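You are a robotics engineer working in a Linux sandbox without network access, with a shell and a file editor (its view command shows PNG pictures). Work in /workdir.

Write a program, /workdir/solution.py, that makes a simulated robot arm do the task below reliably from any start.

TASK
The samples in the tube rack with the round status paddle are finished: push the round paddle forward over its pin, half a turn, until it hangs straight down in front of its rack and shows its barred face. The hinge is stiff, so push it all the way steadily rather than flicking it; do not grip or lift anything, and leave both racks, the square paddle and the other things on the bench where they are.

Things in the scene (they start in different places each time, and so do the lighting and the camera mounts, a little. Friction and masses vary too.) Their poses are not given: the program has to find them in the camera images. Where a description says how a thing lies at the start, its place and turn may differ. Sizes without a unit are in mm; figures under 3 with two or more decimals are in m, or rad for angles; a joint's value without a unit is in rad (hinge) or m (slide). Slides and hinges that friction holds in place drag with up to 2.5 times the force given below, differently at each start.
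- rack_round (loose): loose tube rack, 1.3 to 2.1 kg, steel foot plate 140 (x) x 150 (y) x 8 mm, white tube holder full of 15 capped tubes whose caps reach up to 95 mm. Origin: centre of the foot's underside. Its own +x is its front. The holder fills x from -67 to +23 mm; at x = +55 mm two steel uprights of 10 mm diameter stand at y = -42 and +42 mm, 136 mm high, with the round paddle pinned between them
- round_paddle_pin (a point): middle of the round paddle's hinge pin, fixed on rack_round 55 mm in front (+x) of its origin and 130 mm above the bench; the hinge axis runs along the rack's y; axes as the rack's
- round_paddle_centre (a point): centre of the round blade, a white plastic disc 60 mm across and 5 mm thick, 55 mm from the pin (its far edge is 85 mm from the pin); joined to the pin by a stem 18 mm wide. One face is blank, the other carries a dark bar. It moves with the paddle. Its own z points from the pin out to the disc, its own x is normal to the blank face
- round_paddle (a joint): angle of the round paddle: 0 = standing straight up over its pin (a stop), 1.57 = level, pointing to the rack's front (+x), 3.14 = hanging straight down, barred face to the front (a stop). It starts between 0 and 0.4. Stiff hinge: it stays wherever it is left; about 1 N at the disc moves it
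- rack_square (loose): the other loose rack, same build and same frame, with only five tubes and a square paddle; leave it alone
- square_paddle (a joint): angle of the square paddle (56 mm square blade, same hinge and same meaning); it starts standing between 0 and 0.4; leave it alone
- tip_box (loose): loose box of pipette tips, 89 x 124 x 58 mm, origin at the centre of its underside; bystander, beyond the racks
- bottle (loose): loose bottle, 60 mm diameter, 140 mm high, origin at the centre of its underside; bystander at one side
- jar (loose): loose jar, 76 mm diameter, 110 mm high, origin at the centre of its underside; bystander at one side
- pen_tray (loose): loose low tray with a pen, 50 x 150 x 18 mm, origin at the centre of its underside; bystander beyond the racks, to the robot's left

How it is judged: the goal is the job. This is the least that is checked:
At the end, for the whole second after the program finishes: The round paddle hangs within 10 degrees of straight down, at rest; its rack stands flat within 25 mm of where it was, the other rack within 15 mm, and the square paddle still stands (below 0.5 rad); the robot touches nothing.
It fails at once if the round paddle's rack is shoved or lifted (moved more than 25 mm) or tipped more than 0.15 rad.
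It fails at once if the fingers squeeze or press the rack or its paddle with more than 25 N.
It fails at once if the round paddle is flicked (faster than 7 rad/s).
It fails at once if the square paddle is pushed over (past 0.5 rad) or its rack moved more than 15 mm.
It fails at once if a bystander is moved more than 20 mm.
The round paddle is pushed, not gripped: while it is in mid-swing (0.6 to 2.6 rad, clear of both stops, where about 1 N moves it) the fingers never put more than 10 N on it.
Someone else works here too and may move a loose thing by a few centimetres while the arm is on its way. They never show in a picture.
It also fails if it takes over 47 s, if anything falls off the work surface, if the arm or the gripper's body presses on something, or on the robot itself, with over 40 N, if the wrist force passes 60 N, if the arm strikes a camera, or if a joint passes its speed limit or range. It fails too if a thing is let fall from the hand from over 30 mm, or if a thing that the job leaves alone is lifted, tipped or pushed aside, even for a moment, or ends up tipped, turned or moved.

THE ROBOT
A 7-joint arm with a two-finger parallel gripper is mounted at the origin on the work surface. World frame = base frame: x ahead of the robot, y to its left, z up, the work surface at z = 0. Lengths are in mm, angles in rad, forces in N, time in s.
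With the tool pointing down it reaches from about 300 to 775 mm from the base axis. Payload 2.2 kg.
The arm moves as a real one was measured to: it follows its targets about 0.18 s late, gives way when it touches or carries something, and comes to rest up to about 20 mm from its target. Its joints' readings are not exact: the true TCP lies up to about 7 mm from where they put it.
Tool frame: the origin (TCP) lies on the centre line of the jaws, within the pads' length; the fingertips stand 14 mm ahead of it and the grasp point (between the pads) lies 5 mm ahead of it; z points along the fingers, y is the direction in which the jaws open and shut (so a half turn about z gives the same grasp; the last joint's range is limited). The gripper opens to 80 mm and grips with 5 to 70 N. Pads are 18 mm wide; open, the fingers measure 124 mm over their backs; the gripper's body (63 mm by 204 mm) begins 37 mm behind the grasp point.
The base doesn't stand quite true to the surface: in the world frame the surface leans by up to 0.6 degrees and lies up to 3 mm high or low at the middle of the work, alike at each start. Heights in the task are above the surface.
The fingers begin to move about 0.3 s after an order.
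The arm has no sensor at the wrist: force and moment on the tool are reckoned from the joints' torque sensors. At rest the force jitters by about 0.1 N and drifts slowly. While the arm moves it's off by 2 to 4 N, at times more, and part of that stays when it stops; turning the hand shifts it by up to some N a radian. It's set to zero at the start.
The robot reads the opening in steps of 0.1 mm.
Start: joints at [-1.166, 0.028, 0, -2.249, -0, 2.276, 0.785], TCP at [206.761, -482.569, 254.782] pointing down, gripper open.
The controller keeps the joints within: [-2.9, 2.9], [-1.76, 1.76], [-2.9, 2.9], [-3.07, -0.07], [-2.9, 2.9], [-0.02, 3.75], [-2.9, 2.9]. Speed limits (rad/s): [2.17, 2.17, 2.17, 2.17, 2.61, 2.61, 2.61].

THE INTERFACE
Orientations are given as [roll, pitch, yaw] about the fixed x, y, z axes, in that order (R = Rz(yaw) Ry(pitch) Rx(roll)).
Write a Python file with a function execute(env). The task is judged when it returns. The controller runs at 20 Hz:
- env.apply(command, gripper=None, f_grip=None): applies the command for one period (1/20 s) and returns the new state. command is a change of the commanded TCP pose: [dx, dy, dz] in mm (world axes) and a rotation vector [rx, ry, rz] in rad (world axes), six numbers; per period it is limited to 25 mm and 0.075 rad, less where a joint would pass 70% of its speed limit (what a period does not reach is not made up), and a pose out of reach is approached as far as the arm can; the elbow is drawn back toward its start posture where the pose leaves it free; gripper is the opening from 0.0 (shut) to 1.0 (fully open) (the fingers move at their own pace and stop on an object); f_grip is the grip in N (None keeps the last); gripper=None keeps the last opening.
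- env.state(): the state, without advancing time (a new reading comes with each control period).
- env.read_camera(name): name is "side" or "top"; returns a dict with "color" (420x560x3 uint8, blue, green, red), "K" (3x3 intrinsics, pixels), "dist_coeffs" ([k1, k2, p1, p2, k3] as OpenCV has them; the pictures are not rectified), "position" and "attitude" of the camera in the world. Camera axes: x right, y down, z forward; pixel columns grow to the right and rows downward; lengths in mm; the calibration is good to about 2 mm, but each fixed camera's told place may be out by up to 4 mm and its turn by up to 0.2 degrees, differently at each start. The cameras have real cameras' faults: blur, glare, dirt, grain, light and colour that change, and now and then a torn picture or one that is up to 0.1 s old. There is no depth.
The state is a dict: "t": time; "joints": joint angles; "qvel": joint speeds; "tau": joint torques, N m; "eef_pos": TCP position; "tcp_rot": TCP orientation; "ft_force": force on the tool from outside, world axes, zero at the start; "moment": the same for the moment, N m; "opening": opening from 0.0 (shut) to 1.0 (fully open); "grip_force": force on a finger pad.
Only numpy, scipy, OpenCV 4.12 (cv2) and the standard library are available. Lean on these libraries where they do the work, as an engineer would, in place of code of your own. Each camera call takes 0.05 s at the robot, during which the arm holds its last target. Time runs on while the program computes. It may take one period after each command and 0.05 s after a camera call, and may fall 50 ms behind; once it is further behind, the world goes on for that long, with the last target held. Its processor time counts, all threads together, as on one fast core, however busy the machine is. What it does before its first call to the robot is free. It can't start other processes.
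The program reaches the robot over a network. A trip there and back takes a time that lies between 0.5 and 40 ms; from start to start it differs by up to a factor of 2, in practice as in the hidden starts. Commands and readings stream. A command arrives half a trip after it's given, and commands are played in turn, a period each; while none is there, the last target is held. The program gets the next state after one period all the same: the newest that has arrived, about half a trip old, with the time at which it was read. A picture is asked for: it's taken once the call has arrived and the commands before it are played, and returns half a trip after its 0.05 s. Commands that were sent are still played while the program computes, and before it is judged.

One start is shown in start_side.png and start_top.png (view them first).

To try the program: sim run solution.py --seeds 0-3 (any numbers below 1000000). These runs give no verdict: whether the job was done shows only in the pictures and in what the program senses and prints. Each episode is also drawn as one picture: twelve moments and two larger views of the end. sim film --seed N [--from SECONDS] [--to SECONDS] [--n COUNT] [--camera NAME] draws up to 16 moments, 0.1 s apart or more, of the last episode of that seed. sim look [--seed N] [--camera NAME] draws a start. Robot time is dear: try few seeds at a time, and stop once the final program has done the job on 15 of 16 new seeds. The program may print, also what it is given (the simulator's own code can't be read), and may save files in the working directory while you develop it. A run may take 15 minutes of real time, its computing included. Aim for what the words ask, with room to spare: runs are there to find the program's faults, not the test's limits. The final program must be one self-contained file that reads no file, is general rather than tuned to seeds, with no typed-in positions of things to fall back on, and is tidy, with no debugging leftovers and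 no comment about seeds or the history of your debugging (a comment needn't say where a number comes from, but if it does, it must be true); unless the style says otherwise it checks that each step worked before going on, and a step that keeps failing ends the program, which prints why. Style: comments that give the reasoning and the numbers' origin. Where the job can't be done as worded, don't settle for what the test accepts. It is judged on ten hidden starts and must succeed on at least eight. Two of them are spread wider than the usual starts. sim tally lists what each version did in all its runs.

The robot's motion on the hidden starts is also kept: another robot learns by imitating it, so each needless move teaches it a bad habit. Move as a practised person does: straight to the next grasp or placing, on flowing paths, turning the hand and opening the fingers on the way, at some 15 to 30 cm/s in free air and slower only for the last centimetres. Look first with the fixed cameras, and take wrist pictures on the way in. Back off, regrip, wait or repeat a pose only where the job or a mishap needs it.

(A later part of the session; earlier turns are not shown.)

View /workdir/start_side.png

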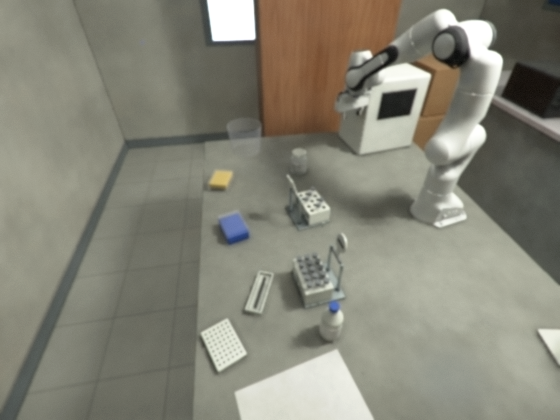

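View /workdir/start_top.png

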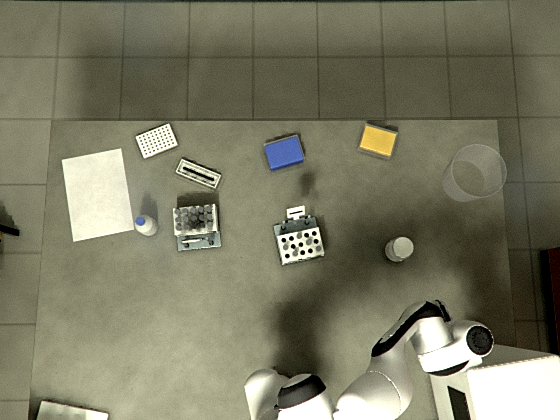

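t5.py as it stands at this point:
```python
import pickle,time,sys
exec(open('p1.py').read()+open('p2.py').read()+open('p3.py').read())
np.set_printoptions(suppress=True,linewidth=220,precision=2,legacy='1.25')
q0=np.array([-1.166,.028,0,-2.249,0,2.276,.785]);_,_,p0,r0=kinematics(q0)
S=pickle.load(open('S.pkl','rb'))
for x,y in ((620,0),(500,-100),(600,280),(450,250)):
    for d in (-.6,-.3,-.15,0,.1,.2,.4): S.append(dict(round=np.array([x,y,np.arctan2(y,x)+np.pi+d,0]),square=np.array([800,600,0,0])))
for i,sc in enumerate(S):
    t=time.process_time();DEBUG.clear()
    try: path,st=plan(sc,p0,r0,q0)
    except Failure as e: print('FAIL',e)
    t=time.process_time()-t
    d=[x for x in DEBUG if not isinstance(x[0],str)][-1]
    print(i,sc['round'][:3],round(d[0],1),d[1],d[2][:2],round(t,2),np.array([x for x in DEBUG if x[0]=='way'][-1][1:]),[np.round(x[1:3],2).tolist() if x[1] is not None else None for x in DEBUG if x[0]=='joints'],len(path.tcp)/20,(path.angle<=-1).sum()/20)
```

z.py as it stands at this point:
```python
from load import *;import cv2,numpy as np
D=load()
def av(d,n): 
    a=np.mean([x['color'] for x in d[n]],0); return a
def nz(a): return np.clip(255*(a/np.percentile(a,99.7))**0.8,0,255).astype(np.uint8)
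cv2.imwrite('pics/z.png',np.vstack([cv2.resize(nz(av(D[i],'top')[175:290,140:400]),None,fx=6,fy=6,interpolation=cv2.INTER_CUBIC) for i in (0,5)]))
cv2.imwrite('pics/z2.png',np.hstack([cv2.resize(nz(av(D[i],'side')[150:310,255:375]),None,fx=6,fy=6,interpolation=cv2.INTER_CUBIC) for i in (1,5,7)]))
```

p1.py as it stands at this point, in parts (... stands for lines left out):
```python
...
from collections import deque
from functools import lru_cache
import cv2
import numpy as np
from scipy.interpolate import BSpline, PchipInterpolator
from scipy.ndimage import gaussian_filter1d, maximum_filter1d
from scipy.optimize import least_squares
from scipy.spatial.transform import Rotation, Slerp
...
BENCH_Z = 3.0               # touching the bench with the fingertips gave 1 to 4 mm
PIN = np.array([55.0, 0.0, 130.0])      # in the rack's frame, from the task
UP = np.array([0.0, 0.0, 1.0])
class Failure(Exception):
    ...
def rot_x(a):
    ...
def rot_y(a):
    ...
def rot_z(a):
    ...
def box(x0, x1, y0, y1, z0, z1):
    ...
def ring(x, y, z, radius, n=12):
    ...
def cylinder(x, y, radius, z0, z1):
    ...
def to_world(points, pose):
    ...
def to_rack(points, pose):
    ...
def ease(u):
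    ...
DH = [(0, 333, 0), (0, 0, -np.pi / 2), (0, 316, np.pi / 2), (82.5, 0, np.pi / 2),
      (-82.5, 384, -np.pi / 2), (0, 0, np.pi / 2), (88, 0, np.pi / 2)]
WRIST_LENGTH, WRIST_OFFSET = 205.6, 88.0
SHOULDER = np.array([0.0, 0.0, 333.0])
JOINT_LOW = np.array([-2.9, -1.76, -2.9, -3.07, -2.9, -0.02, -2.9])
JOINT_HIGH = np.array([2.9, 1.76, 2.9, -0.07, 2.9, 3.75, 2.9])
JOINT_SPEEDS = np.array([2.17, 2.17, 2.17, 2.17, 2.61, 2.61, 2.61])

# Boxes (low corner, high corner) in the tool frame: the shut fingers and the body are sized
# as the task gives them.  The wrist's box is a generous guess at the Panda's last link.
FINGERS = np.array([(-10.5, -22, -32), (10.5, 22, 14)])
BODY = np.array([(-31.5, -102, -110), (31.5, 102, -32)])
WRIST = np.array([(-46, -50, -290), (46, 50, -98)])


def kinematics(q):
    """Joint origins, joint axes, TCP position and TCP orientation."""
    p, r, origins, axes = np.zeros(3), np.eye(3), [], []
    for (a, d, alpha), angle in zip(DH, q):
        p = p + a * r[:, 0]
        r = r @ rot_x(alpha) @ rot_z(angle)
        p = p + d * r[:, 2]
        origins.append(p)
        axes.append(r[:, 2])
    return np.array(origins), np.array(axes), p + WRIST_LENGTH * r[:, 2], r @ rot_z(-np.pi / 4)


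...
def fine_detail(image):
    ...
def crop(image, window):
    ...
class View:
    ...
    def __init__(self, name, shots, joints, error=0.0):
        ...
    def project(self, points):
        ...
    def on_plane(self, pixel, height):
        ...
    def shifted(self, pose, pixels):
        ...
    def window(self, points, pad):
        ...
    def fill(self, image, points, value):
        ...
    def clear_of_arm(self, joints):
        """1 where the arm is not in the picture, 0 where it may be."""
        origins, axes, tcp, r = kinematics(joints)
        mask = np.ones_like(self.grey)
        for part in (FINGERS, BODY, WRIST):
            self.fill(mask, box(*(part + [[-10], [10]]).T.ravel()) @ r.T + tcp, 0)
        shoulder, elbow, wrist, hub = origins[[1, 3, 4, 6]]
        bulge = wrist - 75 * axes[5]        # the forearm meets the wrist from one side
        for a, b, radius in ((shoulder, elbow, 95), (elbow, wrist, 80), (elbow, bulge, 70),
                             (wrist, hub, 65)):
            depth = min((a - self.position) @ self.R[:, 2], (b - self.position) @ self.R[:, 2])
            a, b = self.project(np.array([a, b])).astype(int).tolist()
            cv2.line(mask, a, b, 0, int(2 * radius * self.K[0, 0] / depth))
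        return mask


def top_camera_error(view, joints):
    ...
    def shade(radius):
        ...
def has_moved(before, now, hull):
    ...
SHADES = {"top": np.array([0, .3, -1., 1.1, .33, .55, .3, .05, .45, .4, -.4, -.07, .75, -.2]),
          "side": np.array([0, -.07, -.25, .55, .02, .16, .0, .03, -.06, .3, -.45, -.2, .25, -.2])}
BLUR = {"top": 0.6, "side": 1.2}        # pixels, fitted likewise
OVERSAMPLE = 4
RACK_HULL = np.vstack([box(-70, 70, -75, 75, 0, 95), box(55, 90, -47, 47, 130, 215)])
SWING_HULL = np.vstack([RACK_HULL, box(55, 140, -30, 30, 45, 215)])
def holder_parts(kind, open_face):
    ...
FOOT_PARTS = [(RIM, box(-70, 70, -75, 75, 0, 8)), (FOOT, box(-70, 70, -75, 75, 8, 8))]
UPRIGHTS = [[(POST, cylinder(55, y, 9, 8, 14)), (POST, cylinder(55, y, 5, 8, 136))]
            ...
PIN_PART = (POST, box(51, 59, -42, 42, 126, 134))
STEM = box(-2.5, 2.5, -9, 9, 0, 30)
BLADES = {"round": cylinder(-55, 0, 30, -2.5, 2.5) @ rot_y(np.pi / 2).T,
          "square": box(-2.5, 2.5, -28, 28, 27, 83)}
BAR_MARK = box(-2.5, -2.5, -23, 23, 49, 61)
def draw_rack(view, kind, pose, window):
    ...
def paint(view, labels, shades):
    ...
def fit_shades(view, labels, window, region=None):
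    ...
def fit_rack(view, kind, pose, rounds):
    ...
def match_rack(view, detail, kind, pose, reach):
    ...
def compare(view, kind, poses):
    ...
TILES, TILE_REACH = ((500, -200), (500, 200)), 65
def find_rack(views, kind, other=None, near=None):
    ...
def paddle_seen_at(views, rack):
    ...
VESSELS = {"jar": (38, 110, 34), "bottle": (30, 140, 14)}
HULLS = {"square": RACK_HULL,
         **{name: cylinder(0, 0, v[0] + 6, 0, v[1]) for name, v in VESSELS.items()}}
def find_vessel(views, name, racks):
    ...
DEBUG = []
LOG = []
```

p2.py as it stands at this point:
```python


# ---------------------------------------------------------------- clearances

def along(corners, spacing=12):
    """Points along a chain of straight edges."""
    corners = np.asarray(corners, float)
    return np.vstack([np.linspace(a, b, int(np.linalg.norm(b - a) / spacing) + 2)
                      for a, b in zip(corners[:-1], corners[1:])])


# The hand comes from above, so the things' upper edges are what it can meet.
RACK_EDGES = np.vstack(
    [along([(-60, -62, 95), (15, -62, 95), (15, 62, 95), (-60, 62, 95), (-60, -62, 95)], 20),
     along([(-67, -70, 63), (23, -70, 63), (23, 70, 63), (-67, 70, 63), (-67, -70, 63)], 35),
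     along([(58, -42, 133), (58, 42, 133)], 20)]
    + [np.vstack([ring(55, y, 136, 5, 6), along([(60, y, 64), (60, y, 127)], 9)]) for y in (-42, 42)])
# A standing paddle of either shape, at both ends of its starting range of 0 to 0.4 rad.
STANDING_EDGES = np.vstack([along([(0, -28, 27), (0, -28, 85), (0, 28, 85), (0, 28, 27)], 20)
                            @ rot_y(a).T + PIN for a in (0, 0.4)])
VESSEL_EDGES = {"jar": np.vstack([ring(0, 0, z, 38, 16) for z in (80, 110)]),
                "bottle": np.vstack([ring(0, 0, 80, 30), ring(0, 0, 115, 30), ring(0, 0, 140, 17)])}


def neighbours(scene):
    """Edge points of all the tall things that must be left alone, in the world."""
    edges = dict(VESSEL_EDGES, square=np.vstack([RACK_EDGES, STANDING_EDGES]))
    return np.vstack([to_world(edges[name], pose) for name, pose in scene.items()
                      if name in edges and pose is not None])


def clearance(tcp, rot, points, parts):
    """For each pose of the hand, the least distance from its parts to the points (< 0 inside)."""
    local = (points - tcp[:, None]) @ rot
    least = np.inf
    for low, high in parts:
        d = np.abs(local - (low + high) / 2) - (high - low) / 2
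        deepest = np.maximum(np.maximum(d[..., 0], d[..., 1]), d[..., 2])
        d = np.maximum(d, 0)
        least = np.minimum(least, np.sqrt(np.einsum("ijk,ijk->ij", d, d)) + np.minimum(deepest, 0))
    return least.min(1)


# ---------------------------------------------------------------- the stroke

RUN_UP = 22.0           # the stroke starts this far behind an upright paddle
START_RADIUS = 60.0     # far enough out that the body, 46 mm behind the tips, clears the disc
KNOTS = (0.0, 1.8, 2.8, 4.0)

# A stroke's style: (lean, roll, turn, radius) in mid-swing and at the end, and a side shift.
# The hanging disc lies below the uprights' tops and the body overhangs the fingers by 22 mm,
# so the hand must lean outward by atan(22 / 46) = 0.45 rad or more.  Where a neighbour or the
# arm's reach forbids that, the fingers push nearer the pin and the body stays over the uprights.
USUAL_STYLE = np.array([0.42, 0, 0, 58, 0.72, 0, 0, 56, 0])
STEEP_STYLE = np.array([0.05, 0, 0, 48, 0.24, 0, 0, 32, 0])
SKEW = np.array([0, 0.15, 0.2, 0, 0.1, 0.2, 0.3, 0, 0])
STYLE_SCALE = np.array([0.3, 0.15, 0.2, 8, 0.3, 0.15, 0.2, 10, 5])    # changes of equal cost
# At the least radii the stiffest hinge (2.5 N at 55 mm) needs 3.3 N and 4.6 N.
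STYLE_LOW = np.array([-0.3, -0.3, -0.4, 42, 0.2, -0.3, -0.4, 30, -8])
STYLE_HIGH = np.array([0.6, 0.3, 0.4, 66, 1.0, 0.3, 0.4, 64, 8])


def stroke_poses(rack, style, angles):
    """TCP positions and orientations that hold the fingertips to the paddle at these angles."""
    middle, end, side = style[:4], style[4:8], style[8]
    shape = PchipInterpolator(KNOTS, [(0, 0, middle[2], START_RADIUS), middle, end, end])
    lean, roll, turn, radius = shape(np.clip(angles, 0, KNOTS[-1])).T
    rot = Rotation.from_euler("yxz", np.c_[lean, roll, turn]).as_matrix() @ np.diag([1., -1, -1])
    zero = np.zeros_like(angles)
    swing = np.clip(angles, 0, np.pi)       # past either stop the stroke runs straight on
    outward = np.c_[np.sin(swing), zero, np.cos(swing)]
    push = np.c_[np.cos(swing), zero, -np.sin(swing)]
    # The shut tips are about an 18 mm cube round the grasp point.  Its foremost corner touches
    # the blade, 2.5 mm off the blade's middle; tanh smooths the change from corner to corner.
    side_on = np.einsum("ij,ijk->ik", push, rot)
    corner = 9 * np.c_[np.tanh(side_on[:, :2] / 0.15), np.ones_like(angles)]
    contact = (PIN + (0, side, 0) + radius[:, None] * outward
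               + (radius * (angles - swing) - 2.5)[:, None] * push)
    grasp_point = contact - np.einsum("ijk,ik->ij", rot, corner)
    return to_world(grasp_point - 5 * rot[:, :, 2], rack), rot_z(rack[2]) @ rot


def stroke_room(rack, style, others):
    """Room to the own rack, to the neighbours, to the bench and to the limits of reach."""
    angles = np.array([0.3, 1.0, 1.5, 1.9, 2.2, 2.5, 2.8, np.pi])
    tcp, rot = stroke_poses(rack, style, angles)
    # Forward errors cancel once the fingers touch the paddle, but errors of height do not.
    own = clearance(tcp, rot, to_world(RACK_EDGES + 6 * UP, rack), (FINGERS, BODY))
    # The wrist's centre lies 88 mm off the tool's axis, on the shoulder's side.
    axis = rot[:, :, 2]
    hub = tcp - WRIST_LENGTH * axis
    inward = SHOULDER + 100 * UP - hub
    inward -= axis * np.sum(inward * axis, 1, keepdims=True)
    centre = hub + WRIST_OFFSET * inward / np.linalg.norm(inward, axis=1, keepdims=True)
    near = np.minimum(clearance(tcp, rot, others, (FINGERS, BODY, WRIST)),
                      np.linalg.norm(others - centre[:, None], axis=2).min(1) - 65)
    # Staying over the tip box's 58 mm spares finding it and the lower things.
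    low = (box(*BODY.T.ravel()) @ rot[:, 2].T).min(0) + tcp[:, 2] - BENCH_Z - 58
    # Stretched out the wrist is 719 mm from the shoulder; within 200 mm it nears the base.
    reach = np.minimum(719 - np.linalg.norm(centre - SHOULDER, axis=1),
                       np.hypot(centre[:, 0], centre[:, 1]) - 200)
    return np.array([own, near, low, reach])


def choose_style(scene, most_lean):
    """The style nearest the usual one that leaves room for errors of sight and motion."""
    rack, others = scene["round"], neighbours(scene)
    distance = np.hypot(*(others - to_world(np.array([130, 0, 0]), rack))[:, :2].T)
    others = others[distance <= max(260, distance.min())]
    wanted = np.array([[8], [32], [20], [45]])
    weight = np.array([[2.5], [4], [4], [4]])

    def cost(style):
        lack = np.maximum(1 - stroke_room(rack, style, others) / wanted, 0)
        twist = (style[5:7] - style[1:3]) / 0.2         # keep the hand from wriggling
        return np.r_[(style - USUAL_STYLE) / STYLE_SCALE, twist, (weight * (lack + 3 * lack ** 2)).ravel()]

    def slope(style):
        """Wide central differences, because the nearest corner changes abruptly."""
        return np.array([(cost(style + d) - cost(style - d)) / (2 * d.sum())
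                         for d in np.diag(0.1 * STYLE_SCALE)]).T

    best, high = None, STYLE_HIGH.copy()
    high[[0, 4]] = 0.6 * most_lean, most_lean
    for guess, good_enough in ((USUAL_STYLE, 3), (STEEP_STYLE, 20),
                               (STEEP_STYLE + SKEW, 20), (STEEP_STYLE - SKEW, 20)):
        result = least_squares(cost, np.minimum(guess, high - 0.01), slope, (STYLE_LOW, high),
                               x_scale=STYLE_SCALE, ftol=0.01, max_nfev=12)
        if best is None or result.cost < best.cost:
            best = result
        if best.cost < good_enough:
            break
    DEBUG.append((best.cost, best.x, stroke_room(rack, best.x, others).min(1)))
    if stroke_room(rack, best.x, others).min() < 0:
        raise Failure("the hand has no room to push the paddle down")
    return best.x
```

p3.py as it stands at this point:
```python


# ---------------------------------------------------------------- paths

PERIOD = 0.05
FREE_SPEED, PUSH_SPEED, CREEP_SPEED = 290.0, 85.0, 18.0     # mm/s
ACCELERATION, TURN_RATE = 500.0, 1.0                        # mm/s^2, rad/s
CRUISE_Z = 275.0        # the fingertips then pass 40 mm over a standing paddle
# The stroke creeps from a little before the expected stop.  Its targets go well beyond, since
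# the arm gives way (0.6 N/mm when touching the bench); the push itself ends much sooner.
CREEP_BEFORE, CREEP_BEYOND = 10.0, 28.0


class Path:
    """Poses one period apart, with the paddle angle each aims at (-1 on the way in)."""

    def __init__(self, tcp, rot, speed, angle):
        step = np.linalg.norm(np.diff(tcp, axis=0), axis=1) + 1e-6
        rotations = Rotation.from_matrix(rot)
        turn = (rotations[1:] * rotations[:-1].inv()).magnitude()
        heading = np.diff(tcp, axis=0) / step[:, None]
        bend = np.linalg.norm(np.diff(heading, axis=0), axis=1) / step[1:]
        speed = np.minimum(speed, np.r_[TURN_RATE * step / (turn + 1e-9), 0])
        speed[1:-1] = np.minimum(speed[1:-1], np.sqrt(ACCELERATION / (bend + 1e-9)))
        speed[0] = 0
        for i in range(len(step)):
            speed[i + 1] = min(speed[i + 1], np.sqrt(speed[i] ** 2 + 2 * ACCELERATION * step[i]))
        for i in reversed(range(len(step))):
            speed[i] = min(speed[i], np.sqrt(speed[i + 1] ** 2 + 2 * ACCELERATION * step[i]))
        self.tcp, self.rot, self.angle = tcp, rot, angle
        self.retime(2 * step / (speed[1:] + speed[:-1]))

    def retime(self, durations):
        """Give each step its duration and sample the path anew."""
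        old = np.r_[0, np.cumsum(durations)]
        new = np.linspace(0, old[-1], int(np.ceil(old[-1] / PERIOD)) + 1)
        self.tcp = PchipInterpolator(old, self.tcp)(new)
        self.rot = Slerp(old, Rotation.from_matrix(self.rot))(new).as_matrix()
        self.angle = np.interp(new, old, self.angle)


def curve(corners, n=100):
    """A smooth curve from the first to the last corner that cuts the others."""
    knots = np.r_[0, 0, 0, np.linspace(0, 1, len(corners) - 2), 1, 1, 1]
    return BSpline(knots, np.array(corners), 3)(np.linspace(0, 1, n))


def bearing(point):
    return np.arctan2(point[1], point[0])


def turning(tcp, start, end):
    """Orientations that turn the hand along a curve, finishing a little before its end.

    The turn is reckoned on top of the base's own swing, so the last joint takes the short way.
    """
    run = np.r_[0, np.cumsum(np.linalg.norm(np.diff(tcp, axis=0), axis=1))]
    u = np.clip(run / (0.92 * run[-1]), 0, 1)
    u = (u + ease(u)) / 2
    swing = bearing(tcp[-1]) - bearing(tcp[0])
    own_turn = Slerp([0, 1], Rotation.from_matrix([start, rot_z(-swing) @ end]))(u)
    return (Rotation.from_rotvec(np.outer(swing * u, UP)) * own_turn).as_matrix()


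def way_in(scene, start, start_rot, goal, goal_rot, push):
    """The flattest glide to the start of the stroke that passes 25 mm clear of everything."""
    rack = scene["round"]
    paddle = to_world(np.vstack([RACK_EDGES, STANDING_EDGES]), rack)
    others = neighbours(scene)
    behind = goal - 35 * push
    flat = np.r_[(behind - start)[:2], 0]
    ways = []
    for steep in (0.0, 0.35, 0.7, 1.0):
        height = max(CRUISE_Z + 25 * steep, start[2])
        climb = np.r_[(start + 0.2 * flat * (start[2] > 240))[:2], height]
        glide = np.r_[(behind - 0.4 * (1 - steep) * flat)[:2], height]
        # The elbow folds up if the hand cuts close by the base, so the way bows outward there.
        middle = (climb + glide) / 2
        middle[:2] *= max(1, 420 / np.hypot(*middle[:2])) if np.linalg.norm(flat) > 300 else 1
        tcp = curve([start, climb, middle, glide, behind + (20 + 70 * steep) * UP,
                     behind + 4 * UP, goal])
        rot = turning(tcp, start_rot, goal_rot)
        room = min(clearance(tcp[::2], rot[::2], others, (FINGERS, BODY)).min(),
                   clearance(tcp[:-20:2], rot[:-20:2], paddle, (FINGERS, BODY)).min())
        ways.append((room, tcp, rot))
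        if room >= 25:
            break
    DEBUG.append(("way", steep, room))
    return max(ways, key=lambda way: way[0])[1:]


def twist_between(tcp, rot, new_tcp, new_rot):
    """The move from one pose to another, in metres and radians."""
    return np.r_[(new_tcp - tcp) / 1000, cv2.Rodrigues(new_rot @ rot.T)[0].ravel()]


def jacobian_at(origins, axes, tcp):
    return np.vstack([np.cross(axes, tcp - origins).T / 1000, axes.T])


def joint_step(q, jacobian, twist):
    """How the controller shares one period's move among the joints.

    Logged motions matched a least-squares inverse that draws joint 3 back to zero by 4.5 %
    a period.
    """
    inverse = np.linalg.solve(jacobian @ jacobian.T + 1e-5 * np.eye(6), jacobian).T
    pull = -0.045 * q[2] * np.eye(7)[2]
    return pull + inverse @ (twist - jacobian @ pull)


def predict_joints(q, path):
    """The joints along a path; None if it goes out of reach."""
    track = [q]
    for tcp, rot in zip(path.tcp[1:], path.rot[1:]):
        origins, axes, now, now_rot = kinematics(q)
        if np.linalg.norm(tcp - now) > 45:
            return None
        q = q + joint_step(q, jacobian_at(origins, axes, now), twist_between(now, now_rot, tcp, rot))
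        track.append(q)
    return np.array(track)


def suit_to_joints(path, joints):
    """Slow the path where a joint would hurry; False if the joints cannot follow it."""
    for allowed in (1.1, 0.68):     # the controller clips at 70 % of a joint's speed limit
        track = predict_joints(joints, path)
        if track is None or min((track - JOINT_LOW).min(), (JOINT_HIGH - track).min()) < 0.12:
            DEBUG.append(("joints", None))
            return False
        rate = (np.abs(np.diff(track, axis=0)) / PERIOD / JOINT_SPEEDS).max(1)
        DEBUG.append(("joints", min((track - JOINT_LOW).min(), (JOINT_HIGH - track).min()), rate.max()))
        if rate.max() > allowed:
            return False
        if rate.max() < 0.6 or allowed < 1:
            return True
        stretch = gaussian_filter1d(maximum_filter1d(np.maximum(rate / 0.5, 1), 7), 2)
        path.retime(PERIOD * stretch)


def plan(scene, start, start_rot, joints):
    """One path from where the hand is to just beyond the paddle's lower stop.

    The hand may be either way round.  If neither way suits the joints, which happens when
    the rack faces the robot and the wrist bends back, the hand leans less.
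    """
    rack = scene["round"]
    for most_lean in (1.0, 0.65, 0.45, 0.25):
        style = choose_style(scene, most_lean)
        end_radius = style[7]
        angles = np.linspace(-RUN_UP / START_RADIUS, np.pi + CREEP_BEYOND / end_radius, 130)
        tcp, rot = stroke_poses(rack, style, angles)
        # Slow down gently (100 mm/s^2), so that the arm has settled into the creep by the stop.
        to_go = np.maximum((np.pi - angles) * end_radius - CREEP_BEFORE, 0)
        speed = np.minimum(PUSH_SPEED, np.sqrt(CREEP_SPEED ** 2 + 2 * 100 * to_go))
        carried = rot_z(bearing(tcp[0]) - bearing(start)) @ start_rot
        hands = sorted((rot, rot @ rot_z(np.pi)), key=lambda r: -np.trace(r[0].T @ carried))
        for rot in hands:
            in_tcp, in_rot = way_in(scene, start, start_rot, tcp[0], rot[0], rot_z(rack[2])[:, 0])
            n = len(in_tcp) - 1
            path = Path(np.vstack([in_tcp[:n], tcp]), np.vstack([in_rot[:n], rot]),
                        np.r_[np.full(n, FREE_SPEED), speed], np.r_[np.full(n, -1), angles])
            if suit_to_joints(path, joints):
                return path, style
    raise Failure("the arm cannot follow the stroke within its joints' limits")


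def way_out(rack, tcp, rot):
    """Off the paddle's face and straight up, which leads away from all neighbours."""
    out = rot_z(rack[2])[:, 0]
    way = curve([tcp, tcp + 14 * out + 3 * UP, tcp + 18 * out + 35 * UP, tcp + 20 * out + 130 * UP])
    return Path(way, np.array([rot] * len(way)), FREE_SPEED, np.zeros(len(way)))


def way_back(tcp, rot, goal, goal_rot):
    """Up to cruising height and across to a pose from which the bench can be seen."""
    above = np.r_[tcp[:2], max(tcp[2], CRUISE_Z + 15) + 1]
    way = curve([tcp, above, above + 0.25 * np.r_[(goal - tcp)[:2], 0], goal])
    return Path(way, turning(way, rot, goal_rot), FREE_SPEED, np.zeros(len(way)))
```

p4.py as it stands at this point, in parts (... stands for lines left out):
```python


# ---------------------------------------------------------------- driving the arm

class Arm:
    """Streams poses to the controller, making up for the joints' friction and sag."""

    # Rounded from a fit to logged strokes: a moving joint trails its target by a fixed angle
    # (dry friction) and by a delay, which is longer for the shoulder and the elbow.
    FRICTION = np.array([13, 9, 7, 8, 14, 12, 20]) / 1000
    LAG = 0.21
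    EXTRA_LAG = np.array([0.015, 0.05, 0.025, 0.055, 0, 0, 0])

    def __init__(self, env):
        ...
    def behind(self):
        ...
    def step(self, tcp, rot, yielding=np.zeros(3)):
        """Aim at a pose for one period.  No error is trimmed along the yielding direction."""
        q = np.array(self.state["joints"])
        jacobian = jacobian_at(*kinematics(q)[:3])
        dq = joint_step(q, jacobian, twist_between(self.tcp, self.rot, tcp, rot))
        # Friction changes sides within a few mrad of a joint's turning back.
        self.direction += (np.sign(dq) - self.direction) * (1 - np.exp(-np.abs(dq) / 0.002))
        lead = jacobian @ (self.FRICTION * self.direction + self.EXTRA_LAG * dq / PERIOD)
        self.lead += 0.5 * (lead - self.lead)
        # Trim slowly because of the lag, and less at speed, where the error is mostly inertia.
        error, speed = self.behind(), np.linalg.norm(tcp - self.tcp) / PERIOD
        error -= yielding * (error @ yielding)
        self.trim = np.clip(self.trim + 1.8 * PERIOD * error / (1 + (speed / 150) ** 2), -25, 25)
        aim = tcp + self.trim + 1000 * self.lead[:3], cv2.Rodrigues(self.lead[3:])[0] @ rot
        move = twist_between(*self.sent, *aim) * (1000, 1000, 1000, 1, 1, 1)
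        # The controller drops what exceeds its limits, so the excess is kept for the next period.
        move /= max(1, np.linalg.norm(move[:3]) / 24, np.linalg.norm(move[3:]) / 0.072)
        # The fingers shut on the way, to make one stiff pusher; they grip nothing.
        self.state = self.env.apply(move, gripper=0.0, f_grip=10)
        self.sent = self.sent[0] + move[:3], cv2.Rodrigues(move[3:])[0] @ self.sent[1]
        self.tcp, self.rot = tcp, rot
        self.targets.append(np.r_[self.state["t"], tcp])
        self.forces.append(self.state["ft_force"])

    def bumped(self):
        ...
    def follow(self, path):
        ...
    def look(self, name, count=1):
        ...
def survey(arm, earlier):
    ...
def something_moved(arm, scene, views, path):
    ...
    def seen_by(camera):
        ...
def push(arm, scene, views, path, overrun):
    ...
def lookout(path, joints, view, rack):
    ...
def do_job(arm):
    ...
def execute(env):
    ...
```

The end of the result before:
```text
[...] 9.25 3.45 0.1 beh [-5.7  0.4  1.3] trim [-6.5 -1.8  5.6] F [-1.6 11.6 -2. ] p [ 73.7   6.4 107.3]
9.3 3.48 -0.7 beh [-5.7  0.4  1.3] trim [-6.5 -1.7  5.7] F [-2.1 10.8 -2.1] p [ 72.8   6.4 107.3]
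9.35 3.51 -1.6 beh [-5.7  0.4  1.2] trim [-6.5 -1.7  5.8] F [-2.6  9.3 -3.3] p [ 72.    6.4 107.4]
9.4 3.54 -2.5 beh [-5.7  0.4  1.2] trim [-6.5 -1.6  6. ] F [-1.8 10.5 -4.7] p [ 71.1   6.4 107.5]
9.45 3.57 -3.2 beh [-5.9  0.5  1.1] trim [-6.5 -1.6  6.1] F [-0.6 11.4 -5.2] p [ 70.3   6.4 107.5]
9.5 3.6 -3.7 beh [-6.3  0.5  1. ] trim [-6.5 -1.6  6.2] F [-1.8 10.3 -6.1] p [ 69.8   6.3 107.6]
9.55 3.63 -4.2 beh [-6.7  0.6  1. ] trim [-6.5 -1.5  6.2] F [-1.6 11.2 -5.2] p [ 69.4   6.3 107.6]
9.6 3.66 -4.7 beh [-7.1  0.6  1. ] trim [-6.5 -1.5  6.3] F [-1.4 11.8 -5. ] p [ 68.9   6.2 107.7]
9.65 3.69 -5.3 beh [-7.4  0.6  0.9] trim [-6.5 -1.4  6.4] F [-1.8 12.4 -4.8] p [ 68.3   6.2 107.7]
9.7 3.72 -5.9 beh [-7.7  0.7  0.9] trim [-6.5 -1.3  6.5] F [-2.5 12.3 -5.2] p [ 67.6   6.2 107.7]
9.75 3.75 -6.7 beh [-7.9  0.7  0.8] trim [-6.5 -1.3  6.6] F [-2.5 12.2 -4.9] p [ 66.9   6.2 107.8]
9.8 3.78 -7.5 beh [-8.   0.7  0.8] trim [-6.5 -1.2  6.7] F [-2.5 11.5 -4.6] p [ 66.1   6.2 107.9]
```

```bash
cd /workdir; cat p1.py p2.py p3.py p4.py > prof.py; cat >> prof.py <<'E'
def execute(env):
    import pickle
    arm=Arm(env);v=arm.look('top',3);arm.top_error=top_camera_error(v,arm.state['joints'])
    goal=np.array([560,0,800.]);z=np.array([1,0,.25]);z/=np.linalg.norm(z)
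    x=np.array([0,1.,0]);R=np.c_[x,np.cross(z,x),z]
    way=curve([arm.tcp,arm.tcp+(60,30,150),goal-(20,150,100),goal]);rot=turning(way,arm.rot,R)
    arm.follow(Path(way,rot,FREE_SPEED,np.zeros(len(way))))
    for _ in range(10): arm.step(arm.tcp,arm.rot)
    pickle.dump(([env.read_camera('top') for _ in range(3)],env.state(),arm.top_error),open('prof.pkl','wb'))
E
sim run prof.py --seeds 3; cat > t7.py <<'E'
import pickle
exec(open('p1.py').read())
sh,s,e=pickle.load(open('prof.pkl','rb'));v=View('top',sh,s['joints'],e);o,a,p,r=kinematics(s['joints']);print(p,r.round(2),s['joints'],(v.position-p)@r)
Z,X=np.mgrid[30:-130:-.2,-70:70:.2];P=p+X[...,None]*r[:,0]+Z[...,None]*r[:,2]
im=cv2.remap(v.colour,v.project(P).astype(np.float32),None,cv2.INTER_CUBIC);im=np.uint8(np.clip(im/im.max()*280,0,255)).copy()
for x in range(-40,41,10): cv2.line(im,((x+70)*5,0),((x+70)*5,799),(0,0,255) if x%20==0 else (0,160,0),1)
for z in (14,-32,-60,-98): cv2.line(im,(0,(30-z)*5),(699,(30-z)*5),(255,0,0),1)
cv2.imwrite('pics/z.png',np.hstack([im,cv2.resize(sh[0]['color'],(1067,800))]))
E
python3 t7.py
```

View /workdir/pics/z.png

```text
seed 3: ran (6.32 s)
  peaks (forces smoothed over 0.04 s; joint_speed as a share of its limit): {'wrist_N': 1.17, 'joint_speed': 0.55}
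seed 3 drawn, picture: /workdir/pics/film_31_3.png
1 run
[561.90243737  -6.74969558 791.03843247] [[-0.01 -0.23  0.97]
 [ 1.   -0.01  0.01]
 [ 0.01  0.97  0.23]] [-0.25998468 -0.28685432  0.13932093 -2.06092326 -0.27285998  3.60628415
 -0.46045735] [  18.78530677 1083.54099128  -10.38322718]
```

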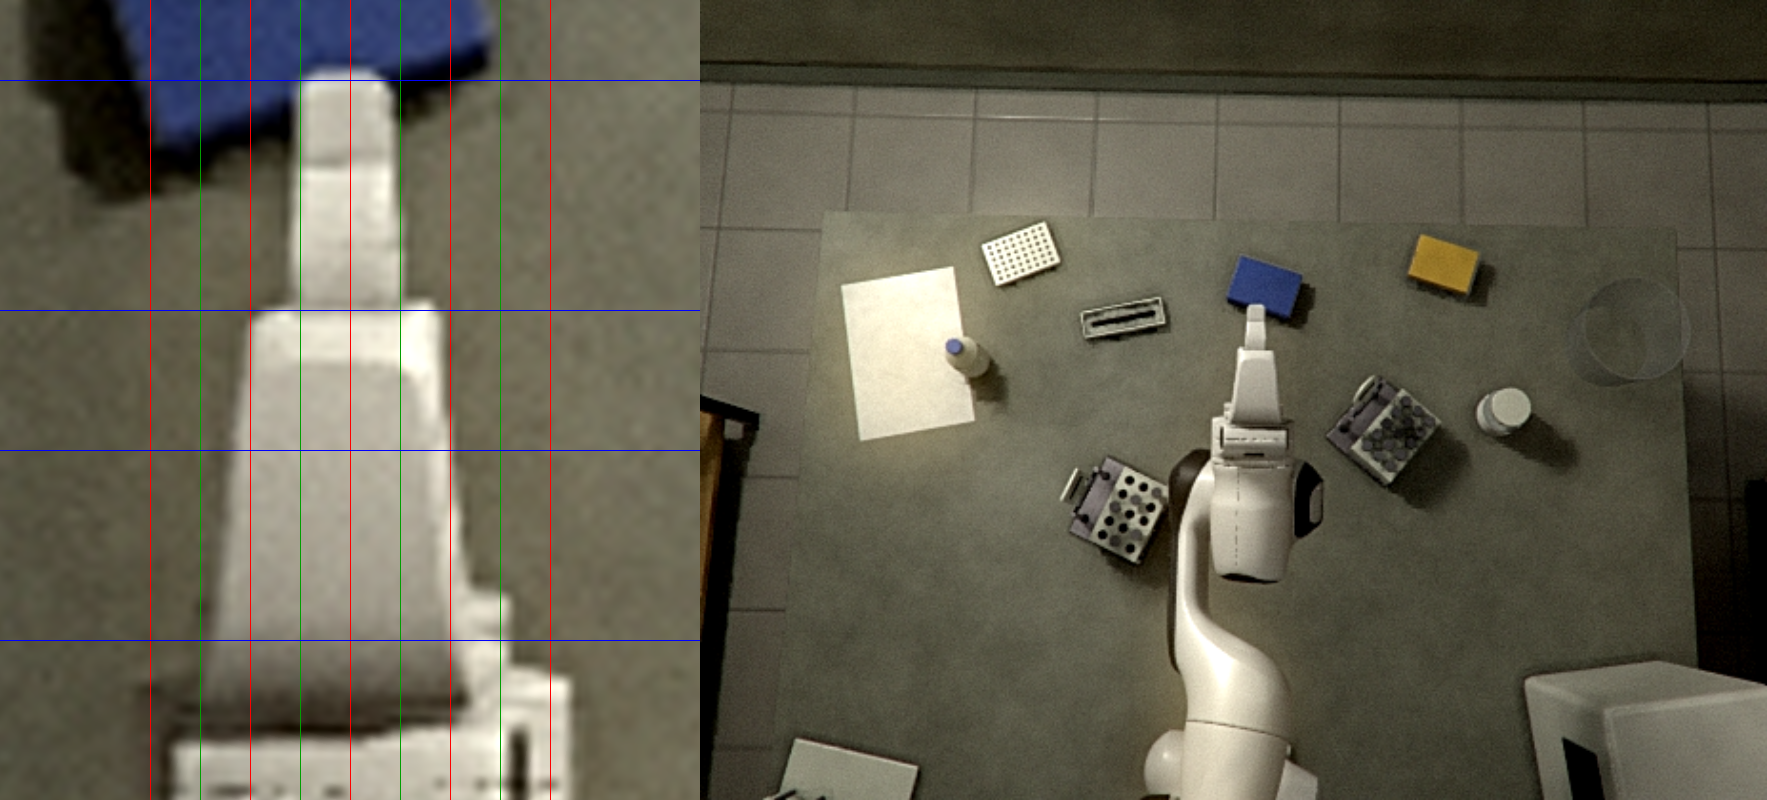

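```bash
cd /workdir; cat > id3.py <<'E'
import pickle,numpy as np,glob
exec(open('p1.py').read())
gf=gaussian_filter1d
np.set_printoptions(suppress=True,linewidth=220,precision=2)
S=[]
for t,qc,qm,qv,a in pickle.load(open('id.pkl','rb')):
    k=[kinematics(q) for q in qc];S.append((t,np.array([x[2] for x in k]),Rotation.from_matrix([x[3] for x in k]),qm,qv,np.where(a<0.1,1,.4)))
L=pickle.load(open(sorted(glob.glob('touch_*'))[0],'rb'));t=np.array([s['t'] for c,s in L]);c=np.array([c for c,s in L])
n=int(np.linalg.norm(np.array([670,-270,270])-(206.6,-482.2,252.5))/250*30);u=np.minimum(np.arange(1,len(t)+1)/n,1)
R=Rotation.from_rotvec(np.outer(1.166*ease(u),UP))*Rotation.from_euler('xyz',[-3.1415893,0.00441581,-1.16600617])
z=np.array([s['eef_pos'][2] for _,s in L]);S.append((t,c,R,np.array([s['joints'] for _,s in L]),np.array([s['qvel'] for _,s in L]),1.*(z>22)))
Kq=np.diag([40,30,50,25,35,25,10.]);Dq=np.diag([4,6,5,5,3,2,1.])
def run(lag,kx,eps=.001,free=True):
    Kx=np.diag([kx]*3+[15.]*3);Dx=np.diag([37.]*3+[2]*3);A=[];b=[];b0=[]
    for t,P,R,qm,qv,w in S:
        tt=np.clip(t-lag,t[0],t[-1]);pd=np.array([np.interp(tt,t,x) for x in P.T]).T;rd=Slerp(t,R)(tt).as_matrix()
        v=gf(qv,.8,axis=0);acc=np.gradient(v,t,axis=0);zz=np.zeros(7)
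        for i in range(1,len(t)):
            dq=qm[i]-qm[i-1];zz+=(np.sign(dq)-zz)*(1-np.exp(-abs(dq)/eps))
            if (abs(v[i])<.012).sum()>1 or w[i]==0: continue
            o,ax,p,r=kinematics(qm[i]);J=np.vstack([np.cross(ax,p-o).T/1000,ax.T]);W=np.array([1000]*3+[200]*3)*w[i]
            C=W[:,None]*J@np.linalg.inv(Kq+J.T@Kx@J);e=W*np.r_[(pd[i]-p)/1000,Rotation.from_matrix(rd[i]@r.T).as_rotvec()]
            A.append(np.c_[C*zz,C*v[i],C,C*acc[i],C@J[:3].T@J[:3]@acc[i],C@J.T@Dx@J@v[i]]);b.append(e)
    A=np.vstack(A);b=np.hstack(b);x=np.linalg.solve(A.T@A+30*np.eye(A.shape[1]),A.T@b)
    print(lag,kx,(b-A@x).reshape(-1,6).std(0),b.reshape(-1,6).std(0));print(x[:28].reshape(4,7),x[28:])
for lag,kx in ((.05,400),(.05,0),(.05,750),(.0,400),(.1,400)): run(lag,kx)
E
python3 id3.py
```

```text
0.05 400 [2.58 2.43 1.5  1.58 1.39 1.66] [16.59 14.63 11.61  2.93  3.02 11.66]
[[ 0.76  1.16  1.41  1.43  1.04  0.73  0.39]
 [ 1.05  5.58  2.58  5.97  2.72  2.76  1.43]
 [ 0.29 -0.87 -0.24  0.18 -0.07 -0.01  0.04]
 [ 1.85  1.22  1.13  0.52 -0.04  0.16  0.11]] [3.26 1.63]
0.05 0 [4.68 4.84 2.94 1.88 2.54 6.37] [16.59 14.63 11.61  2.93  3.02 11.66]
[[ 0.62  0.57  0.89  0.32  0.47  0.41  0.22]
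 [ 3.23  5.13  6.36  4.59  3.72  2.73  2.15]
 [ 0.82 -0.37 -0.15  0.   -0.53 -0.04 -0.68]
 [ 1.18  0.67  1.01  0.49 -0.05  0.22  0.02]] [-0.29  0.06]
0.05 750 [2.88 2.94 1.63 2.2  2.87 3.  ] [16.59 14.63 11.61  2.93  3.02 11.66]
[[ 1.    1.47  1.53  1.96  1.08  0.84  0.22]
 [ 0.8   6.2   2.34  6.17  1.86  1.95 -0.09]
 [ 0.29 -1.18 -0.36  0.37  0.42  0.14  0.54]
 [ 2.77  1.68  1.16  0.62 -0.03  0.15  0.17]] [4.3  2.78]
0.0 400 [3.31 3.47 1.94 1.91 1.62 2.52] [20.32 18.71 14.47  3.48  3.46 14.88]
[[ 1.1   1.41  2.07  1.54  1.12  0.81  0.34]
 [ 1.18  6.37  2.94  7.09  3.69  3.66  1.98]
 [ 0.46 -0.87 -0.07  0.05  0.02  0.01  0.05]
 [ 2.5   1.63  1.5   0.89  0.1   0.34  0.21]] [4.47 2.13]
0.1 400 [2.17 2.13 1.29 1.33 1.22 1.3 ] [12.99 10.75  8.74  2.4   2.61  8.6 ]
[[ 0.48  0.95  0.88  1.34  0.98  0.68  0.44]
 [ 0.83  4.69  2.14  4.81  1.71  1.79  0.86]
 [ 0.14 -0.86 -0.33  0.3  -0.14 -0.03  0.02]
 [ 0.9   0.82  0.62  0.15 -0.11  0.02  0.02]] [1.94 1.12]
```

```bash
cd /workdir; python3 - <<'E'
s=open('p1.py').read()
a=s.index("# Boxes (low corner");b=s.index("def kinematics")
s=s[:a]+'''# The hand's parts as tapered blocks in the tool frame: (half x, half y, z) at the front and at
# the back.  Sizes are the task's, except that a picture of the hand from its narrow side showed
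# the body tapering to 38 mm at the fingers.  The wrist is a generous guess at the last links.
FINGERS = np.array([(9, 12, 14), (10.5, 22, -32)])
BODY = np.array([(19, 102, -32), (33, 102, -98)])
WRIST = np.array([(46, 60, -98), (46, 50, -290)])


def corners(part, margin=0):
    return np.vstack([box(-x - margin, x + margin, -y - margin, y + margin, z - margin, z + margin)
                      for x, y, z in part])


'''+s[b:]
s=s.replace("box(*(part + [[-10], [10]]).T.ravel())","corners(part, 10)")
open('p1.py','w').write(s)
s=open('p2.py').read()
a=s.index("    for low, high in parts:");b=s.index("    return least.min(1)")
s=s[:a]+'''    x, y, z = np.abs(local[..., 0]), np.abs(local[..., 1]), local[..., 2]
    for front, back in parts:
        depth = np.clip((front[2] - z) / (front[2] - back[2]), 0, 1)
        d = np.array([x - front[0] - depth * (back[0] - front[0]),
                      y - front[1] - depth * (back[1] - front[1]),
                      np.maximum(z - front[2], back[2] - z)])
        least = np.minimum(least, np.linalg.norm(np.maximum(d, 0), axis=0) + np.minimum(d.max(0), 0))
'''+s[b:]
s=s.replace("box(*BODY.T.ravel())","corners(BODY)")
a=s.index("KNOTS = ");b=s.index("def stroke_poses")
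s=s[:a]+'''KNOTS = (0.0, 1.7, 2.7, 3.4, 4.2)       # paddle angles at which the stroke's shape is set
# The tips slide outward at the end, so that their friction presses the rack down, not up.
OUTWARD_SLIDE = 6.0

# A stroke's style: (lean, roll, turn, radius) in mid-swing and at the end, and a side shift.
# The hanging disc lies below the uprights' tops, and the body, 46 mm behind the tips, overhangs
# the fingers by 10 mm.  With 2.5 mm more for the uprights, the hand must lean out by 0.27 rad.
# The radius is kept large: a rack can slide at 4 N, and the stiffest hinge needs 2.5 N at 55 mm.
USUAL_STYLE = np.array([0.30, 0, 0, 60, 0.48, 0, 0, 62, 0])
STEEP_STYLE = np.array([0.05, 0, 0, 42, 0.26, 0, 0, 42, 0])         # for tight places
SKEW = np.array([0, 0.15, 0.2, 0, 0, 0.2, 0.3, 0, 0])
STYLE_SCALE = np.array([0.3, 0.15, 0.2, 10, 0.3, 0.15, 0.2, 7, 5])  # changes of equal cost
STYLE_LOW = np.array([-0.3, -0.3, -0.4, 30, 0.2, -0.3, -0.4, 28, -8])
STYLE_HIGH = np.array([0.6, 0.3, 0.4, 66, 0.9, 0.3, 0.4, 64, 8])


'''+s[b:]
s=s.replace('''    shape = PchipInterpolator(KNOTS, [(0, 0, middle[2], START_RADIUS), middle, end, end])''','''    last = end + (0, 0, 0, OUTWARD_SLIDE)
    shape = PchipInterpolator(KNOTS, [(0, 0, middle[2], START_RADIUS), middle, end, last, last])''')
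s=s.replace('''        twist = (style[5:7] - style[1:3]) / 0.2         # keep the hand from wriggling
        return np.r_[(style - USUAL_STYLE) / STYLE_SCALE, twist, (weight * (lack + 3 * lack ** 2)).ravel()]''','''        wriggle = (style[5:7] - style[1:3]) / 0.2
        late_slide_in = max(style[3] - style[7], 0) / 4     # its friction would drag the rack
        return np.r_[(style - USUAL_STYLE) / STYLE_SCALE, wriggle, late_slide_in,
                     (weight * (lack + 3 * lack ** 2)).ravel()]''')
s=s.replace("np.array([[8], [32]","np.array([[7], [26]").replace("weight = np.array([[2.5]","weight = np.array([[2]")
open('p2.py','w').write(s)
s=open('p3.py').read()
s=s.replace("(1.0, 0.65, 0.45, 0.25)","(0.9, 0.37, 0.25)").replace("end_radius = style[7]","end_radius = style[7] + OUTWARD_SLIDE")
open('p3.py','w').write(s)
s=open('p4.py').read()
a=s.index("    # Rounded from a fit");b=s.index("    def __init__")
s=s[:a]+'''    # Logged moves fitted, to about 2 mm, an arm that gets its targets 0.1 s late and is drawn to
    # them by springs and dampers in the joints and at the tool, against friction (SI units).
    JOINT_SPRING = np.diag([40, 30, 50, 25, 35, 25, 10])
    TOOL_SPRING = np.diag([400, 400, 400, 15, 15, 15])
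    JOINT_DAMPING = np.array([0.8, 4.7, 2.1, 4.8, 1.7, 1.8, 0.9])
    TOOL_DAMPING = np.array([41, 41, 41, 2.2, 2.2, 2.2])
    FRICTION = np.array([0.5, 0.95, 0.9, 1.3, 1.0, 0.7, 0.45])
    SAG = np.array([0, -0.85, 0, 0.3, 0, 0, 0])
    DELAY = 0.1
    LAG = 0.21      # the arm's usual lag is left to it; only what bends the path is made up

'''+s[b:]
a=s.index("        dq = joint_step(q, jacobian, twist");b=s.index("        # Trim slowly")
s=s[:a]+'''        twist = twist_between(self.tcp, self.rot, tcp, rot)
        dq = joint_step(q, jacobian, twist)
        # Friction changes sides within a few mrad of a joint's turning back.
        self.direction += (np.sign(dq) - self.direction) * (1 - np.exp(-np.abs(dq) / 0.0015))
        drag = (self.FRICTION * self.direction + self.SAG
                + (self.JOINT_DAMPING * dq + jacobian.T @ (self.TOOL_DAMPING * twist)) / PERIOD)
        stiffness = self.JOINT_SPRING + jacobian.T @ self.TOOL_SPRING @ jacobian
        lead = jacobian @ np.linalg.solve(stiffness, drag) - (self.LAG - self.DELAY) * twist / PERIOD
        self.lead += 0.4 * (lead - self.lead)
'''+s[b:]
s=s.replace("(speed / 150) ** 2","(speed / 110) ** 2")
open('p4.py','w').write(s)
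E
export OMP_NUM_THREADS=1 OPENBLAS_NUM_THREADS=1; python3 t5.py | cut -c1-210
```

```text
0 [ 497.53 -106.5     1.4 ] 0.2 [ 0.18  0.01 -0.06 58.4   0.45  0.   -0.05 61.06  0.01] [ 6.63 24.92] 0.11 [ 0.   74.83] [[0.64, 0.26]] 8.1 3.1
1 [496.93 254.54   2.32] 12.8 [ 0.08 -0.13 -0.13 40.82  0.38 -0.3  -0.2  38.04  1.62] [ 5.29 21.38] 0.26 [ 0.   72.25] [None, [0.43, 0.89], [0.43, 0.5]] 9.1 4.25
2 [521.03 216.11   5.69] 0.0 [ 0.3   0.    0.   60.    0.48  0.    0.   62.    0.  ] [  9.88 140.42] 0.04 [ 0.   50.68] [[0.44, 0.32]] 8.45 3.4
3 [447.79 163.9    0.11] 0.0 [ 0.3   0.    0.   60.    0.48  0.    0.   62.    0.  ] [ 9.88 77.7 ] 0.04 [ 0.   71.27] [[0.34, 0.28]] 8.1 3.05
4 [ 552.26 -255.45    0.88] 0.0 [ 0.3   0.    0.   60.    0.48  0.    0.   62.    0.  ] [  9.88 178.59] 0.04 [ 0.   74.35] [[0.81, 0.26]] 7.65 2.6
5 [ 460.08 -248.17    1.16] 0.0 [ 0.3   0.    0.   60.    0.48  0.    0.   62.    0.  ] [  9.88 119.35] 0.06 [ 0.   70.89] [None, [0.75, 0.29]] 7.85 2.8
6 [466.6  251.28   6.02] 0.0 [ 0.3   0.    0.   60.    0.48  0.    0.   62.    0.  ] [  9.88 104.27] 0.04 [ 0.  61.2] [[0.36, 0.33]] 8.5 3.45
7 [ 551.25 -113.93    1.3 ] 21.1 [-0.04  0.09  0.02 41.55  0.29  0.21  0.03 36.66 -0.9 ] [ 2.83 17.51] 0.33 [ 0.   76.71] [[0.7, 0.32]] 7.6 3.1
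8 [428.8  115.38   5.62] 9.4 [-0.25 -0.27 -0.05 51.96  0.41 -0.28  0.04 52.18  7.99] [ 5.82 21.17] 0.23 [ 0.   41.75] [[0.33, 0.48]] 7.95 3.05
9 [ 580.88 -213.38    3.77] 0.0 [ 0.3   0.    0.   60.    0.48  0.    0.   62.    0.  ] [ 9.88 65.12] 0.04 [ 0.35 30.65] [[0.8, 0.24]] 7.8 2.75
10 [ 541.43 -266.07    3.52] 0.0 [ 0.3   0.    0.   60.    0.48  0.    0.   62.    0.  ] [ 9.88 55.85] 0.04 [ 0.35 33.74] [[0.7, 0.32]] 7.55 2.5
11 [345.14 268.98   5.56] 0.0 [ 0.3   0.    0.   60.    0.48  0.    0.   62.    0.  ] [ 9.88 37.78] 0.04 [ 0.  29.4] [[0.18, 0.34]] 8.55 3.5
12 [437.53 -81.4    5.97] 0.0 [ 0.3   0.    0.   60.    0.48  0.    0.   62.    0.  ] [  9.88 148.34] 0.04 [ 0.   62.36] [[0.45, 0.22]] 7.4 2.35
13 [464.38 123.29   0.49] 0.0 [ 0.3   0.    0.   60.    0.48  0.    0.   62.    0.  ] [  9.88 137.01] 0.04 [ 0.   79.44] [[0.38, 0.27]] 7.9 2.85
14 [ 612.63 -107.51    3.24] 0.0 [ 0.3   0.    0.   60.    0.48  0.    0.   62.    0.  ] [  9.88 152.45] 0.06 [ 0.35 32.06] [[0.37, 0.61], [0.37, 0.5]] 7.95 2.8
15 [ 537.71 -147.53    4.04] 0.0 [ 0.3   0.    0.   60.    0.48  0.    0.   62.    0.  ] [ 9.88 61.15] 0.04 [ 0.35 30.54] [[0.72, 0.23]] 8.0 2.95
16 [463.01 196.19   5.23] 0.0 [ 0.3   0.    0.   60.    0.48  0.    0.   62.    0.  ] [  9.88 176.21] 0.04 [ 0.35 32.72] [[0.43, 0.32]] 8.4 3.35
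17 [556.83 159.24   4.72] 0.0 [ 0.3   0.    0.   60.    0.48  0.    0.   62.    0.  ] [ 9.88 83.19] 0.04 [ 0.35 25.97] [[0.5, 0.28]] 8.85 3.8
18 [ 515.78 -164.32    1.68] 0.0 [ 0.3   0.    0.   60.    0.48  0.    0.   62.    0.  ] [  9.88 214.08] 0.06 [ 0.   69.41] [None, [0.69, 0.28]] 8.5 3.45
19 [557.67 -84.2    3.55] 0.0 [ 0.3   0.    0.   60.    0.48  0.    0.   62.    0.  ] [  9.88 132.4 ] 0.04 [ 0.35 30.24] [[0.47, 0.58]] 7.8 2.75
20 [620.     0.     2.54] 0.0 [ 0.3   0.    0.   60.    0.48  0.    0.   62.    0.  ] [  9.88 407.57] 0.04 [ 0.   54.05] [[0.19, 0.45]] 8.0 2.95
21 [620.     0.     2.84] 0.4 [ 0.22 -0.   -0.   60.02  0.37 -0.   -0.   59.97 -0.  ] [  5.54 440.78] 0.14 [ 0.   38.27] [None, [0.44, 1.45], [0.55, 0.39]] 8.0 3.0
22 [620.     0.     2.99] 0.0 [ 0.3   0.    0.   60.    0.48  0.    0.   62.    0.  ] [  9.88 453.07] 0.06 [ 0.  28.9] [[0.3, 0.9], [0.31, 0.5]] 8.45 3.0
23 [620.     0.     3.14] 0.0 [ 0.3   0.    0.   60.    0.48  0.    0.   62.    0.  ] [  9.88 467.71] 0.04 [ 0.35 34.51] [[0.3, 0.28]] 8.1 3.05
24 [620.     0.     3.24] 0.0 [ 0.3   0.    0.   60.    0.48  0.    0.   62.    0.  ] [  9.88 478.44] 0.04 [ 0.35 31.69] [[0.31, 0.28]] 8.1 3.05
25 [620.     0.     3.34] 0.0 [ 0.3   0.    0.   60.    0.48  0.    0.   62.    0.  ] [  9.88 489.78] 0.04 [ 0.35 30.02] [[0.34, 0.5]] 8.1 3.05
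26 [620.     0.     3.54] 0.0 [ 0.3   0.    0.   60.    0.48  0.    0.   62.    0.  ] [  9.88 513.67] 0.04 [ 0.35 27.63] [[0.47, 0.52]] 8.1 3.05
27 [ 500.   -100.      2.34] 0.0 [ 0.3   0.    0.   60.    0.48  0.    0.   62.    0.  ] [  9.88 526.38] 0.06 [ 0.   60.98] [None, [0.33, 0.59]] 9.2 4.15
28 [ 500.   -100.      2.64] 32.6 [ 0.12  0.09  0.09 45.23  0.25  0.22  0.05 39.41 -0.94] [  0.62 549.38] 0.48 [ 0.   51.75] [None, [0.23, 1.17], [0.19, 1.31], [0.23, 1.25], [0.32, 0.76], [0.32, 0.5]] 7.25 2.45
29 [ 500.   -100.      2.79] 32.6 [ 0.12  0.09  0.09 45.23  0.25  0.22  0.05 39.41 -0.94] [  0.62 560.36] 0.48 [ 0.   44.42] [None, [0.19, 2.29], [0.18, 2.35], [0.19, 2.16], [0.29, 0.96], [0.29, 0.49]] 7.45 2.4
FAIL the arm cannot follow the stroke within its joints' limits
30 [ 500.   -100.      2.94] 32.6 [ 0.12  0.09  0.09 45.23  0.25  0.22  0.05 39.41 -0.94] [  0.62 575.31] 0.54 [ 0.   35.65] [[0.14, 1.55], [0.15, 0.88], [0.15, 1.02], [0.15, 2.22], [0.15, 1.07], [0.15, 0.87], 
31 [ 500.   -100.      3.04] 32.6 [ 0.12 -0.09 -0.09 45.23  0.25 -0.22 -0.05 39.41  0.94] [  0.62 607.68] 0.49 [ 0.   29.98] [[0.18, 2.64], None, [0.18, 2.37], None, [0.28, 0.91], [0.28, 0.5]] 7.45 2.5
32 [ 500.   -100.      3.14] 32.6 [ 0.12 -0.09 -0.09 45.23  0.25 -0.22 -0.05 39.41  0.94] [  0.62 614.56] 0.48 [ 0.35 40.72] [[0.21, 1.62], None, [0.2, 1.5], None, [0.3, 0.78], [0.3, 0.5]] 7.4 2.55
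33 [ 500.   -100.      3.34] 0.0 [ 0.3   0.    0.   60.    0.48  0.    0.   62.    0.  ] [  9.88 633.94] 0.06 [ 0.35 35.49] [[0.26, 0.84], [0.26, 0.5]] 8.15 2.55
34 [600.   280.     2.98] 0.0 [ 0.3   0.    0.   60.    0.48  0.    0.   62.    0.  ] [  9.88 235.63] 0.04 [ 0.   43.51] [[0.36, 0.37]] 8.8 3.75
35 [600.   280.     3.28] 0.0 [ 0.3   0.    0.   60.    0.48  0.    0.   62.    0.  ] [  9.88 271.92] 0.04 [ 0.   26.02] [[0.49, 0.54]] 8.8 3.75
36 [600.   280.     3.43] 0.0 [ 0.3   0.    0.   60.    0.48  0.    0.   62.    0.  ] [  9.88 289.92] 0.04 [ 0.35 28.66] [[0.4, 0.54]] 8.85 3.8
37 [600.   280.     3.58] 0.0 [ 0.3   0.    0.   60.    0.48  0.    0.   62.    0.  ] [  9.88 307.36] 0.04 [ 0.35 25.21] [[0.38, 0.37]] 8.85 3.8
38 [600.   280.     3.68] 0.0 [ 0.3   0.    0.   60.    0.48  0.    0.   62.    0.  ] [  9.88 318.54] 0.04 [ 0.7  51.06] [[0.39, 0.39]] 9.0 3.95
39 [600.   280.     3.78] 0.0 [ 0.3   0.    0.   60.    0.48  0.    0.   62.    0.  ] [  9.88 329.29] 0.04 [ 0.7  50.24] [[0.42, 0.39]] 9.0 3.95
40 [600.   280.     3.98] 0.0 [ 0.3   0.    0.   60.    0.48  0.    0.   62.    0.  ] [  9.88 337.02] 0.04 [ 0.7  49.44] [[0.49, 0.39]] 9.0 3.95
41 [450.   250.     3.05] 0.0 [ 0.3   0.    0.   60.    0.48  0.    0.   62.    0.  ] [  9.88 386.54] 0.07 [ 0.   48.48] [None, [0.34, 0.58]] 10.15 5.1
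42 [450.   250.     3.35] 32.6 [ 0.12  0.09  0.09 45.23  0.25  0.22  0.05 39.41 -0.94] [  0.62 414.4 ] 0.48 [ 0.   32.17] [None, [0.24, 1.17], [0.21, 1.27], [0.24, 1.19], [0.33, 0.77], [0.33, 0.5]] 8.3 3.5
FAIL the arm cannot follow the stroke within its joints' limits
43 [450.  250.    3.5] 32.6 [ 0.12 -0.09 -0.09 45.23  0.25 -0.22 -0.05 39.41  0.94] [  0.62 434.73] 0.53 [ 0.35 33.72] [None, [0.21, 2.05], [0.2, 2.19], [0.2, 1.92], [0.28, 1.19], None] 8.3 3.5
44 [450.   250.     3.65] 0.0 [ 0.23 -0.    0.   59.39  0.42 -0.    0.   61.84  0.  ] [  7.22 451.06] 0.11 [ 0.35 28.64] [[0.15, 1.99], [0.15, 0.59]] 10.7 5.7
FAIL the arm cannot follow the stroke within its joints' limits
45 [450.   250.     3.75] 32.6 [ 0.12  0.09  0.09 45.23  0.25  0.22  0.05 39.41 -0.94] [  0.62 453.93] 0.53 [ 0.35 26.34] [[0.2, 2.29], None, [0.19, 2.06], None, [0.28, 1.34], None] 10.7 5.7
FAIL the arm cannot follow the stroke within its joints' limits
46 [450.   250.     3.85] 32.6 [ 0.12  0.09  0.09 45.23  0.25  0.22  0.05 39.41 -0.94] [  0.62 455.87] 0.53 [ 0.35 25.68] [[0.23, 1.45], None, [0.22, 1.41], None, [0.27, 1.47], None] 10.7 5.7
47 [450.   250.     4.05] 0.0 [ 0.3   0.    0.   60.    0.48  0.    0.   62.    0.  ] [  9.88 454.03] 0.07 [ 0.7  51.01] [[0.28, 0.83], [0.28, 0.5]] 9.25 3.7
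```

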